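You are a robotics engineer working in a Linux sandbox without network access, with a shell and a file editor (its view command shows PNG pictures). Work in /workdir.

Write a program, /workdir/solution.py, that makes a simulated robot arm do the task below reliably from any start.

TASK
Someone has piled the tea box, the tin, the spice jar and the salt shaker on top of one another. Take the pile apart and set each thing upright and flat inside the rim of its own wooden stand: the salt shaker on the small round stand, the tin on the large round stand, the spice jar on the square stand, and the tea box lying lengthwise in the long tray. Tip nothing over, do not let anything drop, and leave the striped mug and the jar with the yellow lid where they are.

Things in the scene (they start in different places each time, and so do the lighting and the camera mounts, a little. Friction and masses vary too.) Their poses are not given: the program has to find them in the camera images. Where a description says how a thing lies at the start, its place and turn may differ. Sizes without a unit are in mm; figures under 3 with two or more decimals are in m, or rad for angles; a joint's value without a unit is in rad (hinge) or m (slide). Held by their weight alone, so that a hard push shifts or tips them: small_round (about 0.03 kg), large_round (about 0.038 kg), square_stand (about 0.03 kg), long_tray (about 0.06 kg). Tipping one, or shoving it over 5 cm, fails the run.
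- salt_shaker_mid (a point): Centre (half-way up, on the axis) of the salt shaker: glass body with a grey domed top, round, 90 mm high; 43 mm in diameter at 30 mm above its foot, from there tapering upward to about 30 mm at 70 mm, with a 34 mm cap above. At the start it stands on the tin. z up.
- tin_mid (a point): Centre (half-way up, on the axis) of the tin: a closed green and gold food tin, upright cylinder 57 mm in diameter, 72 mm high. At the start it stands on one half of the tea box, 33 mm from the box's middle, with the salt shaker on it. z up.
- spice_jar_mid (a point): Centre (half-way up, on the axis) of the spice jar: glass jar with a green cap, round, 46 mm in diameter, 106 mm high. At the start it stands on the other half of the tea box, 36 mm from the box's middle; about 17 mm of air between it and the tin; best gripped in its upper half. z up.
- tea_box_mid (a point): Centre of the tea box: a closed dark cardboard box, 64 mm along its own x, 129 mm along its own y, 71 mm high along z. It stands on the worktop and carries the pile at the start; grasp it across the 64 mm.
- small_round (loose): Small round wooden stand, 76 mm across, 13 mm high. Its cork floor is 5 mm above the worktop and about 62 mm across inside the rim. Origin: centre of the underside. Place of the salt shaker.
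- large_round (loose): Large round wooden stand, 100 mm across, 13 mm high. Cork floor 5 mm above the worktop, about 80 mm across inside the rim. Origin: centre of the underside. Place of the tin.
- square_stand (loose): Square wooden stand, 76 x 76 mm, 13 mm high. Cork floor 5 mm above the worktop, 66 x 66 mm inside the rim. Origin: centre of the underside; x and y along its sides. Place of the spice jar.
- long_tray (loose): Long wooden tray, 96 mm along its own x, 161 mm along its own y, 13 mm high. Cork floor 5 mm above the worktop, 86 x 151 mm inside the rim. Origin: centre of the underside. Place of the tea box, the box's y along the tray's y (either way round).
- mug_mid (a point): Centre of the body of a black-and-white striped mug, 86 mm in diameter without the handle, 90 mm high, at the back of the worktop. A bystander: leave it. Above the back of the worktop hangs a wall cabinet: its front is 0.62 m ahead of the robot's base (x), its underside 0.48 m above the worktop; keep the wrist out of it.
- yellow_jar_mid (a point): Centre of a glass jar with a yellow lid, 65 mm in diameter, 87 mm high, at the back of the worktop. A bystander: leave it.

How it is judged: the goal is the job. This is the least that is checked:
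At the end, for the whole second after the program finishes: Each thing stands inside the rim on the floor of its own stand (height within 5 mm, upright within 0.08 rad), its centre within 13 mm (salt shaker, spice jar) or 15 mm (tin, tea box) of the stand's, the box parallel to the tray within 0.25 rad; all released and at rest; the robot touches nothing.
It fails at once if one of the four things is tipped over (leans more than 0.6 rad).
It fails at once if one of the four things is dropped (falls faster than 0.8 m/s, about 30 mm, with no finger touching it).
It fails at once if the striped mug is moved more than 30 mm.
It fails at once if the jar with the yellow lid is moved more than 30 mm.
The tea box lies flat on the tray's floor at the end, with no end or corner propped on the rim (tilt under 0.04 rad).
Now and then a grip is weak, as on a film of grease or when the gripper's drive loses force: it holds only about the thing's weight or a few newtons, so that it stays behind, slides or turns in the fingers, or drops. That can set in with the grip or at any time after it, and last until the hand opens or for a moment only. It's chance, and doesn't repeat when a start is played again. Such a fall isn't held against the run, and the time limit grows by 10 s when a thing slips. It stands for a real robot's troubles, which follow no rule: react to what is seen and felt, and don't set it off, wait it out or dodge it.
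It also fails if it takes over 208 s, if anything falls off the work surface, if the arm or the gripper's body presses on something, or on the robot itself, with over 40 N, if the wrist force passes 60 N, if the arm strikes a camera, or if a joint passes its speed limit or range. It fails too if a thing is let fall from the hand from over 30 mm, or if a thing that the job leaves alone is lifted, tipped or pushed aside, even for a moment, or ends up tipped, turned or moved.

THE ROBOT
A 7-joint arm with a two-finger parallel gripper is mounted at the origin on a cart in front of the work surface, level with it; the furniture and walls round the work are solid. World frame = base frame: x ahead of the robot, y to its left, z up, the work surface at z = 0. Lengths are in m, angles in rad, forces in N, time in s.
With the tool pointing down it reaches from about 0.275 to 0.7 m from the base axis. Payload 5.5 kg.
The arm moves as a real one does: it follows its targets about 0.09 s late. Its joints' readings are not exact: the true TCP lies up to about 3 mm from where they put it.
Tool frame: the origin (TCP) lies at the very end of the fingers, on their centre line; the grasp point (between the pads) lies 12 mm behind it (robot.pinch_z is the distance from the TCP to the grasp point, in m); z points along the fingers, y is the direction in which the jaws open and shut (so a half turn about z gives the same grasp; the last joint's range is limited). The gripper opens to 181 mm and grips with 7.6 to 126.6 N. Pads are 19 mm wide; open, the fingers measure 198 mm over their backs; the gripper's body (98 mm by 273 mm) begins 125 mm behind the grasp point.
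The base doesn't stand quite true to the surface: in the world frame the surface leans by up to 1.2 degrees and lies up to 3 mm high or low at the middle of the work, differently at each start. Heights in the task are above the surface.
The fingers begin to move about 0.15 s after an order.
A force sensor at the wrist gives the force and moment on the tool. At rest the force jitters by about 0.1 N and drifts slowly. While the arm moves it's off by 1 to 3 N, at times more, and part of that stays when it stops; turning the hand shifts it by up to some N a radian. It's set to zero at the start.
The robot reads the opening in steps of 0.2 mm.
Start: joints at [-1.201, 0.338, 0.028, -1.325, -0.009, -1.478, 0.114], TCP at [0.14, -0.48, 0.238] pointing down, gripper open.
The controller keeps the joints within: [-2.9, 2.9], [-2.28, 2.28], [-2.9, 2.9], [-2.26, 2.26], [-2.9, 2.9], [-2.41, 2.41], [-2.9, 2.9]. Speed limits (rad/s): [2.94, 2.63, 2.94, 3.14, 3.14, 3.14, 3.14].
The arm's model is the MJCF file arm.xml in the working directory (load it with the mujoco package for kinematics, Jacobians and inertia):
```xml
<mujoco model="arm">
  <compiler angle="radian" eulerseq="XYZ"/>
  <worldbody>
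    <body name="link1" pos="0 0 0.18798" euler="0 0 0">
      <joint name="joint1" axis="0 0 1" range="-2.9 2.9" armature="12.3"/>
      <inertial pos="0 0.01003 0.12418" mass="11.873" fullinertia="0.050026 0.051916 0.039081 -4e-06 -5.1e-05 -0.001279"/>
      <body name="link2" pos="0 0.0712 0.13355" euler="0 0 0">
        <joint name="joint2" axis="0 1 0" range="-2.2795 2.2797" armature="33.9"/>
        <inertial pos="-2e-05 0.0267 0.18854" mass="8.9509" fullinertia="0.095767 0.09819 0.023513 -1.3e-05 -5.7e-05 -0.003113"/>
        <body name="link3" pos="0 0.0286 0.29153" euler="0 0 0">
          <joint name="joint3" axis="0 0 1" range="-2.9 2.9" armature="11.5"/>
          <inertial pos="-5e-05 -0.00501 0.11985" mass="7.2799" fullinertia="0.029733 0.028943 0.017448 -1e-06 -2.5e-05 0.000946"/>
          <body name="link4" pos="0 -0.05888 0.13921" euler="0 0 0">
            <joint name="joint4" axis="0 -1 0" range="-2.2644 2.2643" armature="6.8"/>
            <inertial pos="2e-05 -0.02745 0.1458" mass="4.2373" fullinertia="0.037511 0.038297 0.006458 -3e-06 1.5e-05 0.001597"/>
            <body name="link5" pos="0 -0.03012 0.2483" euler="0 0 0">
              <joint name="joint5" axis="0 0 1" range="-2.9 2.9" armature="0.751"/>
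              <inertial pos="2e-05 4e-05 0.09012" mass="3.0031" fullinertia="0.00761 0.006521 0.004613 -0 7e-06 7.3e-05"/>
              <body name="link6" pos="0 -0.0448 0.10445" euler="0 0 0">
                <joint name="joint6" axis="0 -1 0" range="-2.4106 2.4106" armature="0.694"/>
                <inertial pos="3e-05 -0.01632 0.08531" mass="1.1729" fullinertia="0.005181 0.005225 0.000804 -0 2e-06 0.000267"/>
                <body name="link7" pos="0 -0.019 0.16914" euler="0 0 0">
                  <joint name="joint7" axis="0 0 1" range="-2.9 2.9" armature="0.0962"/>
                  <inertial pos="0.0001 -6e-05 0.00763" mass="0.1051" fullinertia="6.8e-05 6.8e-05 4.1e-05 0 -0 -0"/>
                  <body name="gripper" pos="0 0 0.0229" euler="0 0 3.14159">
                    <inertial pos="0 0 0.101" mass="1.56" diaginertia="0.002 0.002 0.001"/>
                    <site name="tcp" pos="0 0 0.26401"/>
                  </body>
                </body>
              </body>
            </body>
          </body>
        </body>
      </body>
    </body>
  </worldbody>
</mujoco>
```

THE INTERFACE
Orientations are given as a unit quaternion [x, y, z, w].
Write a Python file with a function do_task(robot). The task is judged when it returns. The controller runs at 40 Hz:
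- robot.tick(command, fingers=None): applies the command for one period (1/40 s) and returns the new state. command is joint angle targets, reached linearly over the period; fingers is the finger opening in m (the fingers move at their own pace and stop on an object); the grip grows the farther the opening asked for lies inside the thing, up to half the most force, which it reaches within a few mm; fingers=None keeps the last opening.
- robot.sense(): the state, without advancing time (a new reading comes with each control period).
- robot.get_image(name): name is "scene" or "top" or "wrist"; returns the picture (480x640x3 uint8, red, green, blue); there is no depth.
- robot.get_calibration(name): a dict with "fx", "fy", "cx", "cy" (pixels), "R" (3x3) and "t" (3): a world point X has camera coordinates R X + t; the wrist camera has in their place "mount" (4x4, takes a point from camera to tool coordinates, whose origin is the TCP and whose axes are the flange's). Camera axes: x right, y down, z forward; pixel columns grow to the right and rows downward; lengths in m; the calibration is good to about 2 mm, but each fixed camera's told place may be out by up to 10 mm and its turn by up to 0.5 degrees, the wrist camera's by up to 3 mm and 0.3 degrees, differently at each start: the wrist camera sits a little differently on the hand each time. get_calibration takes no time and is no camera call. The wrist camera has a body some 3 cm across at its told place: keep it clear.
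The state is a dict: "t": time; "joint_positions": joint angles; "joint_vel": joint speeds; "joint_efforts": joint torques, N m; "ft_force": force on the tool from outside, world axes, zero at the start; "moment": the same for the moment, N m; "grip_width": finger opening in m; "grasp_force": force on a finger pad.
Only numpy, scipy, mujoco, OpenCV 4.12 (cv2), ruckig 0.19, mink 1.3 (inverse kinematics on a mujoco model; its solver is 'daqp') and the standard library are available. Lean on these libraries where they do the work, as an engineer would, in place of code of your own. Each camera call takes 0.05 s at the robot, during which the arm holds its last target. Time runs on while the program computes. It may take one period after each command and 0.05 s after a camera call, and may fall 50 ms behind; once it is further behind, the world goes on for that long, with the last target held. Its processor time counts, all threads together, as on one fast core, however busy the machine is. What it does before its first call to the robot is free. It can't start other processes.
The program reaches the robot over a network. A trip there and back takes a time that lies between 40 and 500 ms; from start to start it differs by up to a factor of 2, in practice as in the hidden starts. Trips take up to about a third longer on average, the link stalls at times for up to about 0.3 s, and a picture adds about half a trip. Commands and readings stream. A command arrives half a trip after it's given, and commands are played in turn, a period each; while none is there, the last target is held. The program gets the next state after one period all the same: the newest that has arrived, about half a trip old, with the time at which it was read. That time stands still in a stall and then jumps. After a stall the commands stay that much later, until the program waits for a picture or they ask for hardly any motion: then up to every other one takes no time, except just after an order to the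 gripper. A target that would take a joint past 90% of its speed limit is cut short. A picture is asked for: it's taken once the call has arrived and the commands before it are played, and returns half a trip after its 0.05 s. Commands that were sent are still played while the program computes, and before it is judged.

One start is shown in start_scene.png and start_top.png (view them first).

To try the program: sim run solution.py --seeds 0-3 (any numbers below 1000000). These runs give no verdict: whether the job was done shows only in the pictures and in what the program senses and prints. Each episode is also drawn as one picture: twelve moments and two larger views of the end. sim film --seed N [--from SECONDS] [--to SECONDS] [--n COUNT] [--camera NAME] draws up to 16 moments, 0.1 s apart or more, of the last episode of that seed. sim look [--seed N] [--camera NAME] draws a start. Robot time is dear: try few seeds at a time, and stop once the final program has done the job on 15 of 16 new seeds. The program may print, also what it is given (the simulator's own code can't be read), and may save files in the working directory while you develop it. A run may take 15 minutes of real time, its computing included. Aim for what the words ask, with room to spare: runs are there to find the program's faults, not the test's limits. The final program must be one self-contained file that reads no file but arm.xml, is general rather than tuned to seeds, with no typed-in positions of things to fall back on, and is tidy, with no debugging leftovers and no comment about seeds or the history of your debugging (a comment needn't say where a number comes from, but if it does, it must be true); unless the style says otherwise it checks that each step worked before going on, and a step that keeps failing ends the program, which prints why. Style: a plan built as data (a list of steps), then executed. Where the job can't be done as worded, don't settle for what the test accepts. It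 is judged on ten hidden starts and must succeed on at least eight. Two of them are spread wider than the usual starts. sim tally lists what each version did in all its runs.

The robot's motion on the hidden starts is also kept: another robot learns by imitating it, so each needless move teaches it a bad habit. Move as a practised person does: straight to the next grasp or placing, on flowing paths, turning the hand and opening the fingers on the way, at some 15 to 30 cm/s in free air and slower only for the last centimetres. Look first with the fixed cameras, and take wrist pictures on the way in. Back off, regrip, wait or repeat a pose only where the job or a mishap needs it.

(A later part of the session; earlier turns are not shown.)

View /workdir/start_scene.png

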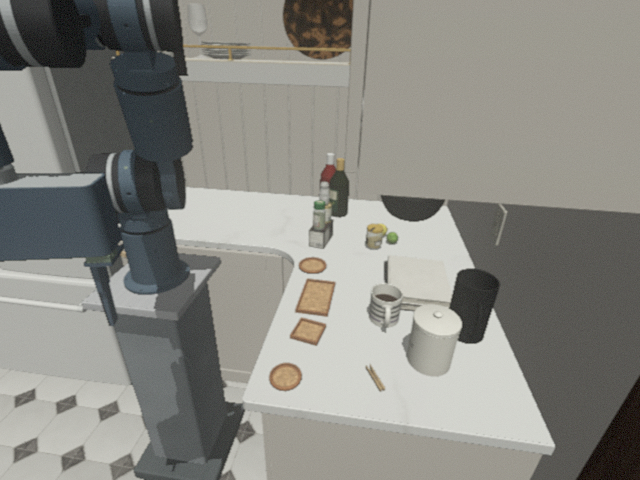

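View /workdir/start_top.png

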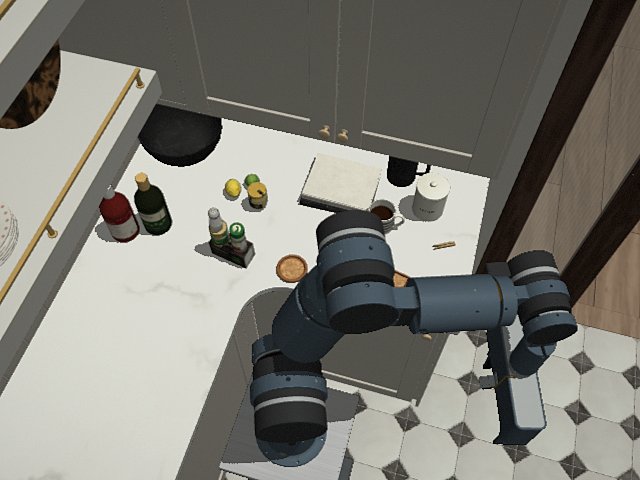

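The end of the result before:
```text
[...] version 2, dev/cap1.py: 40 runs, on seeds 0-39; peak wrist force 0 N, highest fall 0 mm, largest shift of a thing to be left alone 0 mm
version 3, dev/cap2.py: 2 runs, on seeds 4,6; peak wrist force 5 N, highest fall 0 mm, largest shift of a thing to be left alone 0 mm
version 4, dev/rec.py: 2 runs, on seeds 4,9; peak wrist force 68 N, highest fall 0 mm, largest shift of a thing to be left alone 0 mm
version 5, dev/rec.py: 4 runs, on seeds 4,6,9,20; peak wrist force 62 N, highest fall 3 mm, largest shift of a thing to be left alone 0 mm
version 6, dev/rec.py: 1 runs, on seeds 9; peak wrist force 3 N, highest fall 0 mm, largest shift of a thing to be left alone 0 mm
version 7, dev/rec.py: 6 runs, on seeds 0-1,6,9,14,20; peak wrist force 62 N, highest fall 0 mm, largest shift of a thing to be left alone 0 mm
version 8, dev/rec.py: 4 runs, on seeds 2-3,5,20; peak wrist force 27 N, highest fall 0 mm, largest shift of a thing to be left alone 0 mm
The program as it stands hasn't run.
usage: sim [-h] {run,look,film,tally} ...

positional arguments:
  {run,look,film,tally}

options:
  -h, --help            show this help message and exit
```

View /workdir/pics/film_60_20.png

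```bash
cd /workdir && cat dev/last.txt; cat dev/t3.py; cat dev/lg.py; sim run --help; sim look --help
```

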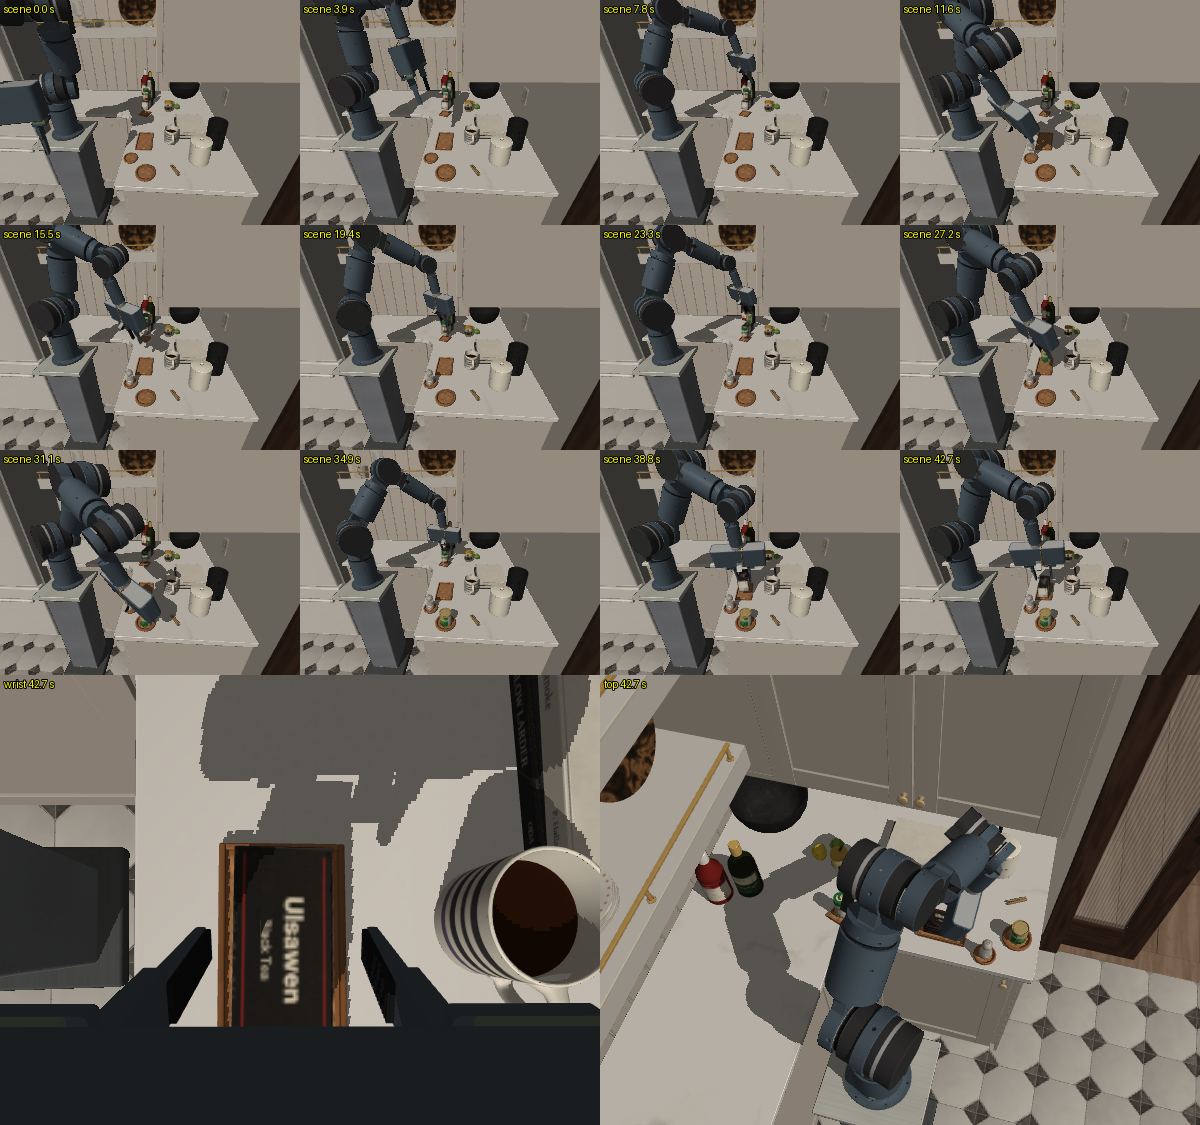

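```text
seed 2: ran (41.43 s, 0.37 s of it while the program computed)
  peaks (forces smoothed over 0.04 s; joint_speed as a share of its limit): {'wrist_N': 26.77, 'joint_speed': 0.54}
  printed:
    REC 1799226325521068723
      0.0 survey salt shaker   
      0.0 scan salt shaker   
      0.0 inspect salt shaker [ 0.562   0.0036 -0.0038 -3.0509] plane [-0.0028 -0.0025  0.0081] mount [-0.0022 -0.0016  0.     -0.0003 -0.0009 -0.002 ]  [sal 1.00 spi 1.00 tin 0.58 tea 0.33 sma 0.60 squ 1.00 lar 0.80 fin 0.95]
      3.7 pick salt shaker [0.   0.25 0.   0.   0.25 0.   0.  ] w 0.0320 F 63  [sal 1.00 spi 0.68 tin 0.38 tea 0.24]
      6.0 carry salt shaker min gf 0.0 w 21.0..32.4  
    Step 'carry' failed: the salt shaker slipped out of the fingers. Trying again.
      7.3 find salt shaker  ([(np.float64(0.16666666666666666), True), (np.float64(1.0), True)], array([0.5516, 0.0361, 0.1378, 0.0014])) [sal 0.17 spi 0.80 tin 0.63 tea 0.49 sma 0.85 lar 0.68] [sal 1.00 spi 0.80 tin 0.15 tea 0.48 sma 0.85 lar 0.68]
      9.1 pick salt shaker [0.   0.25 0.   0.   0.25 0.   0.  ] w 0.0320 F 63  [sal 1.00 spi 0.70 tin 0.42 tea 0.26]
     11.0 carry salt shaker min gf 62.7 w 32.0..32.0  
     12.6 align salt shaker  [ 0.0003 -0.0225] [sal 1.00 sma 0.37]
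     13.2 place salt shaker foot [ 1.8 -0.5  6.7] slip [0.002 0.   ] Fz 26.4 gf 11.5  [sal 1.00 sma 0.38]
     14.9 pick spice jar [0.8  0.25 0.   0.8  0.25 0.   0.  ] w 0.0456 F 63  [spi 1.00 tin 0.98 tea 0.24]
     18.3 carry spice jar min gf 63.2 w 45.6..45.6  
     20.2 align spice jar  [ 0.0003 -0.008 ] [spi 0.88 lar 0.70 squ 0.39]
     20.9 place spice jar foot [ 1.7 -0.3  3.6] slip [0.    0.001] Fz 15.8 gf 7.9  [spi 0.87 squ 0.45]
     22.6 pick tin [0.8  0.25 0.   0.8  0.25 0.   0.  ] w 0.0566 F 63  [tin 0.83 tea 0.10]
     26.5 carry tin min gf 63.2 w 56.6..56.6  
     28.1 align tin  [-0.0003  0.0068] [tin 0.83 lar 0.42]
     28.6 place tin foot [ 0.7 -0.4  4.1] slip [0.001 0.   ] Fz 15.9 gf 6.7  [tin 0.83 lar 0.47]
     30.3 pick tea box [ 1.67  0.   -0.09  1.55  0.   -0.    0.  ] w 0.0663 F 59  [tea 0.43]
     33.6 carry tea box min gf 61.7 w 66.0..66.0  
     36.0 align tea box  [ 0.0001 -0.016 ] [tea 0.32 lon 0.66]
     36.5 place tea box foot [-0.7  2.8  9.2] slip [ 0.003 -0.01 ] Fz 25.2 gf 42.8  [tea 0.28 lon 0.45]
     38.5 withdraw tea box   
    All four things stand on their stands.
seed 3: ran (34.12 s, 0.39 s of it while the program computed)
  peaks (forces smoothed over 0.04 s; joint_speed as a share of its limit): {'wrist_N': 22.87, 'joint_speed': 0.55}
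  printed:
    REC 1799226325323578220
      0.0 survey salt shaker   
      0.0 scan salt shaker   
      0.0 inspect salt shaker [ 0.5745 -0.0458 -0.0042 -0.0115] plane [-0.002  -0.0019  0.0148] mount [-0.0019  0.0001  0.0023 -0.0007  0.0019  0.0013]  [sal 1.00 spi 0.47 tin 0.28 tea 0.29 sma 1.00 squ 1.00 fin 0.95]
      3.1 pick salt shaker [0.  0.4 0.  0.  0.4 0.  0. ] w 0.0323 F 63  [sal 1.00 spi 0.50 tin 0.18 tea 0.14]
      5.1 carry salt shaker min gf 63.2 w 32.3..32.3  
      6.9 align salt shaker  [0.0012 0.0018] [sal 1.00 sma 0.23]
      7.2 place salt shaker foot [ 2.4 -2.1  9.1] slip [0.003 0.001] Fz 21.5 gf 10.0  [sal 1.00 sma 0.00]
      8.6 pick spice jar [-1.2   0.4   0.   -1.2   0.4   0.    0.14] w 0.0458 F 63  [spi 1.00 tin 1.00 tea 0.34]
     12.3 carry spice jar min gf 63.1 w 45.8..45.8  
     14.3 align spice jar  [0.0001 0.0381] [spi 1.00 squ 0.20]
     14.6 place spice jar foot [ 1.7 -0.3  5.8] slip [0.002 0.005] Fz 17.9 gf 7.5  [spi 1.00 squ 0.24]
     16.3 pick tin [-1.2  0.4  0.  -1.2  0.4  0.   0. ] w 0.0566 F 63  [tin 0.98 tea 0.09]
     19.0 carry tin min gf 63.1 w 56.6..56.6  
     21.1 align tin  [0.0006 0.0127] [tin 0.98 lar 0.68]
     21.4 place tin foot [ 0.1 -0.4  4.2] slip [0.001 0.001] Fz 24.0 gf 9.6  [tin 0.95 lar 0.38]
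     23.1 pick tea box [-1.57  0.45  0.09  1.29  0.45 -0.    0.  ] w 0.0653 F 62  [tea 0.67]
     26.1 carry tea box min gf 62.0 w 65.3..65.3  
     29.4 align tea box  [-0.0003  0.0286] [tea 0.52 lon 0.24]
     29.8 place tea box foot [-1.5 -1.4  9.5] slip [0.002 0.045] Fz 0.3 gf 53.2  [tea 0.50 lon 0.23]
     31.5 withdraw tea box   
    All four things stand on their stands.
seed 5: ran (33.74 s, 0.25 s of it while the program computed)
  peaks (forces smoothed over 0.04 s; joint_speed as a share of its limit): {'wrist_N': 23.51, 'joint_speed': 0.55}
  printed:
    REC 1799226325503245195
      0.0 survey salt shaker   
      0.0 scan salt shaker   
      0.0 inspect salt shaker [ 0.5733 -0.0522 -0.0064  0.1204] plane [-0.0041 -0.0032  0.0139] mount [-0.0027  0.0032  0.0004 -0.0004 -0.     -0.0018]  [sal 1.00 spi 0.75 tin 0.32 tea 0.37 sma 0.92 squ 1.00 lar 1.00 fin 0.95]
      3.3 pick salt shaker [-0.4  0.4  0.  -0.4  0.4  0.   0. ] w 0.0323 F 63  [sal 1.00 spi 0.00 tin 0.00 tea 0.00]
      5.3 carry salt shaker min gf 63.0 w 32.3..32.3  
      7.6 align salt shaker  [0.0008 0.0308] [sal 1.00 sma 0.00]
      7.9 place salt shaker foot [0.9 0.3 7.1] slip [0.002 0.001] Fz 24.3 gf 11.4  [sal 1.00 sma 0.00]
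      9.3 pick spice jar [-0.8   0.25  0.   -0.8   0.25  0.    0.14] w 0.0456 F 63  [spi 1.00 tin 1.00 tea 0.17]
     12.2 carry spice jar min gf 63.2 w 45.6..45.6  
     14.1 align spice jar  [0.0001 0.0408] [spi 1.00 lar 0.92 squ 0.41]
     14.5 place spice jar foot [ 1.8 -0.7  5.7] slip [0.002 0.006] Fz 19.4 gf 8.5  [spi 0.92 lar 0.87 squ 0.45]
     16.0 pick tin [-0.8   0.25  0.   -0.8   0.25  0.    0.  ] w 0.0566 F 63  [tin 0.78 tea 0.00]
     18.6 carry tin min gf 63.2 w 56.6..56.6  
     20.7 align tin  [-0.0003  0.0165] [tin 0.78 lar 0.40]
     20.9 place tin foot [ 1.  -0.7  5.7] slip [0.002 0.002] Fz 16.1 gf 7.5  [tin 0.73 lar 0.42]
     22.4 pick tea box [-1.45  0.45  0.03  1.29  0.45 -0.    0.  ] w 0.0641 F 63  [tea 0.67]
     25.8 carry tea box min gf 62.7 w 64.1..64.1  
     29.0 align tea box  [-0.0001  0.0337] [tea 0.49 lon 0.41]
     29.4 place tea box foot [-0.7  1.  10.6] slip [ 0.003 -0.026] Fz 1.6 gf 10.4  [tea 0.45 lon 0.23]
     31.1 withdraw tea box   
    All four things stand on their stands.
seed 20: ran (42.68 s, 0.33 s of it while the program computed)
  peaks (forces smoothed over 0.04 s; joint_speed as a share of its limit): {'wrist_N': 22.15, 'joint_speed': 0.46}
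  printed:
    REC 1799226325321944581
      0.0 survey salt shaker   
      0.0 scan salt shaker   [sma 0.93 lar 0.93 lon 1.00 fin 0.95]
      3.4 inspect salt shaker [ 0.5128  0.4267 -0.0057  2.818 ] plane [-0.0041 -0.0041 -0.0045] mount [-0.0009  0.0002  0.0021  0.0003 -0.001   0.0016]  [sal 1.00 spi 0.85 tin 0.33 tea 0.40 squ 1.00 fin 0.95]
      5.8 pick salt shaker [0.8 0.4 0.  0.8 0.4 0.  0. ] w 0.0323 F 63  [sal 1.00 spi 0.00 tin 0.27 tea 0.00]
      8.1 carry salt shaker min gf 63.3 w 32.3..32.3  
     11.5 align salt shaker  [0.0009 0.0715] [sal 1.00 lon 0.99 sma 0.15]
     11.9 place salt shaker foot [ 0.7 -0.1  7.4] slip [0.003 0.003] Fz 21.7 gf 9.4  [sal 1.00 lon 0.84 sma 0.45]
     13.4 pick spice jar [0.8  0.25 0.   0.8  0.25 0.   0.  ] w 0.0456 F 63  [spi 0.98 tin 0.77 tea 0.22]
     17.9 carry spice jar min gf 63.1 w 45.6..45.6  
     19.3 align spice jar  [-0.      0.0273] [spi 1.00 squ 0.39]
     19.7 place spice jar foot [1.9 0.  5.9] slip [0.002 0.004] Fz 20.8 gf 9.1  [spi 1.00 squ 0.43]
     21.1 pick tin [0.8 0.4 0.  0.8 0.4 0.  0. ] w 0.0568 F 63  [tin 0.95 tea 0.00]
     24.2 carry tin min gf 63.1 w 56.6..56.6  
     27.9 align tin  [-0.0009  0.0109] [tin 1.00 lar 0.17]
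     28.3 place tin foot [ 1.1 -0.2  7.2] slip [0.004 0.002] Fz 19.3 gf 9.0  [tin 1.00 lar 0.40]
     29.8 pick tea box [ 1.23  0.3  -0.    1.56  0.3  -0.09  0.  ] w 0.0638 F 63  [tea 0.64]
     35.0 carry tea box min gf 63.1 w 63.8..63.8  
     38.1 align tea box  [ 0.0048 -0.0278] [tea 0.41 lon 0.00]
     38.5 place tea box foot [0.6 0.1 7.4] slip [0.    0.008] Fz 24.3 gf 13.4  [tea 0.49 lon 0.25]
     40.0 withdraw tea box   
    All four things stand on their stands.
seed 2 drawn, picture: /workdir/pics/film_60_2.png
seed 3 drawn, picture: /workdir/pics/film_60_3.png
seed 5 drawn, picture: /workdir/pics/film_60_5.png
seed 20 drawn, picture: /workdir/pics/film_60_20.png
4 run
import sys,pickle,time; sys.path.insert(0,'.')
from solution import *
np.set_printoptions(precision=2,suppress=True,linewidth=200)
class Fake:
    pinch_z=.0115
    def __init__(s,d): s.d=d; s.q=np.array([-1.201, 0.338, 0.028, -1.325, -0.009, -1.478, 0.114]); s.n=0; s.v=0;s.w=(1,)
    def sense(s): return dict(joint_positions=s.q,grip_width=.18)
    def tick(s,q,f=None):
        s.v=np.maximum(s.v,np.abs(q-s.q)*40); s.q=q.copy(); s.n+=1
        K.tool(q);mujoco.mj_collision(K.model,K.data);c=K.data.contact
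        for d,g in zip(c.dist,c.geom):
            if g.min()<9: s.w=min(s.w,(round(float(d),3),'%d-%d'%tuple(g),s.n))
        return s.sense()
    def get_image(s,c): return s.d[c][0]
    def get_calibration(s,c): return s.d[c][1]
K=Kinematics()
for s in range(int(sys.argv[1]),int(sys.argv[2])):
    r=Fake(pickle.load(open(f'data/fix_s{s}.pkl','rb'))); j=Job(r,K); t0=time.process_time(); j.survey(None); W=j.world
    try:
      out=''; by=j.foresee_box_yaw()
      out='%d %.2f %s %s'%(s,time.process_time()-t0,W[BOX][[0,1,3]],W[TRAY][[0,1,3]])
      for th in THINGS:
        t0=time.process_time(); P=j.planner(th); g=P.grip(j.arm.pose[3] if th!=SALT else None,by if th!=BOX else None); gp=P.grasp(g.pick); r1=P.room
        rt=P.reach(j.arm,raised(gp,P.clear)); t1=time.process_time()-t0; j.arm.follow(rt.to(gp)); j.arm.opening=GRIP_WIDTH[th]+.024
        rt=P.carry(gp,g); j.arm.follow(rt.to(P.release(g.place)))
        W.mean[W.index[th]]=W[STAND_OF[th]]+[0,0,CORK,0]
        out+=' | %.2fs t%.2f %4.1f %4.1f b%.2f r%3.0f/%3.0f'%(t1,g.pick[1],g.pick[0],g.place[0],g.bow,r1*1e3,P.room*1e3)
      out+=' roll %.2f %.2f'%(g.pick[2],g.place[2])
    except Mishap as e: out+=str(e)
    print(out,'v%.1f'%np.max(r.v),'T%.0f'%(r.n/40),r.w)
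import sys,pickle; sys.path.insert(0,'.')
from solution import *
K=Kinematics();K.pinch=.0115
pics,log,fits=pickle.load(open(f'data/run_s{sys.argv[1]}.pkl','rb'))
L=[l for l in log if l[0].startswith(sys.argv[2])][slice(*eval(sys.argv[3]))]
for s,q,f,st in L: print('%.2f cmd %.1f meas %.1f F %5.1f %5.1f %5.1f M %5.2f %5.2f w %.1f gf %.1f'%(st['t'],K.pose(q)[2]*1e3,K.pose(st['joint_positions'])[2]*1e3,*st['ft_force'],*st['moment'][:2],st['grip_width']*1e3,st['grasp_force']),f and round(f*1e3,1))
usage: sim run [-h] [--seeds SEEDS] [--film] program

positional arguments:
  program

options:
  -h, --help     show this help message and exit
  --seeds SEEDS
  --film
usage: sim look [-h] [--seed SEED] [--camera CAMERA]

options:
  -h, --help       show this help message and exit
  --seed SEED
  --camera CAMERA
```

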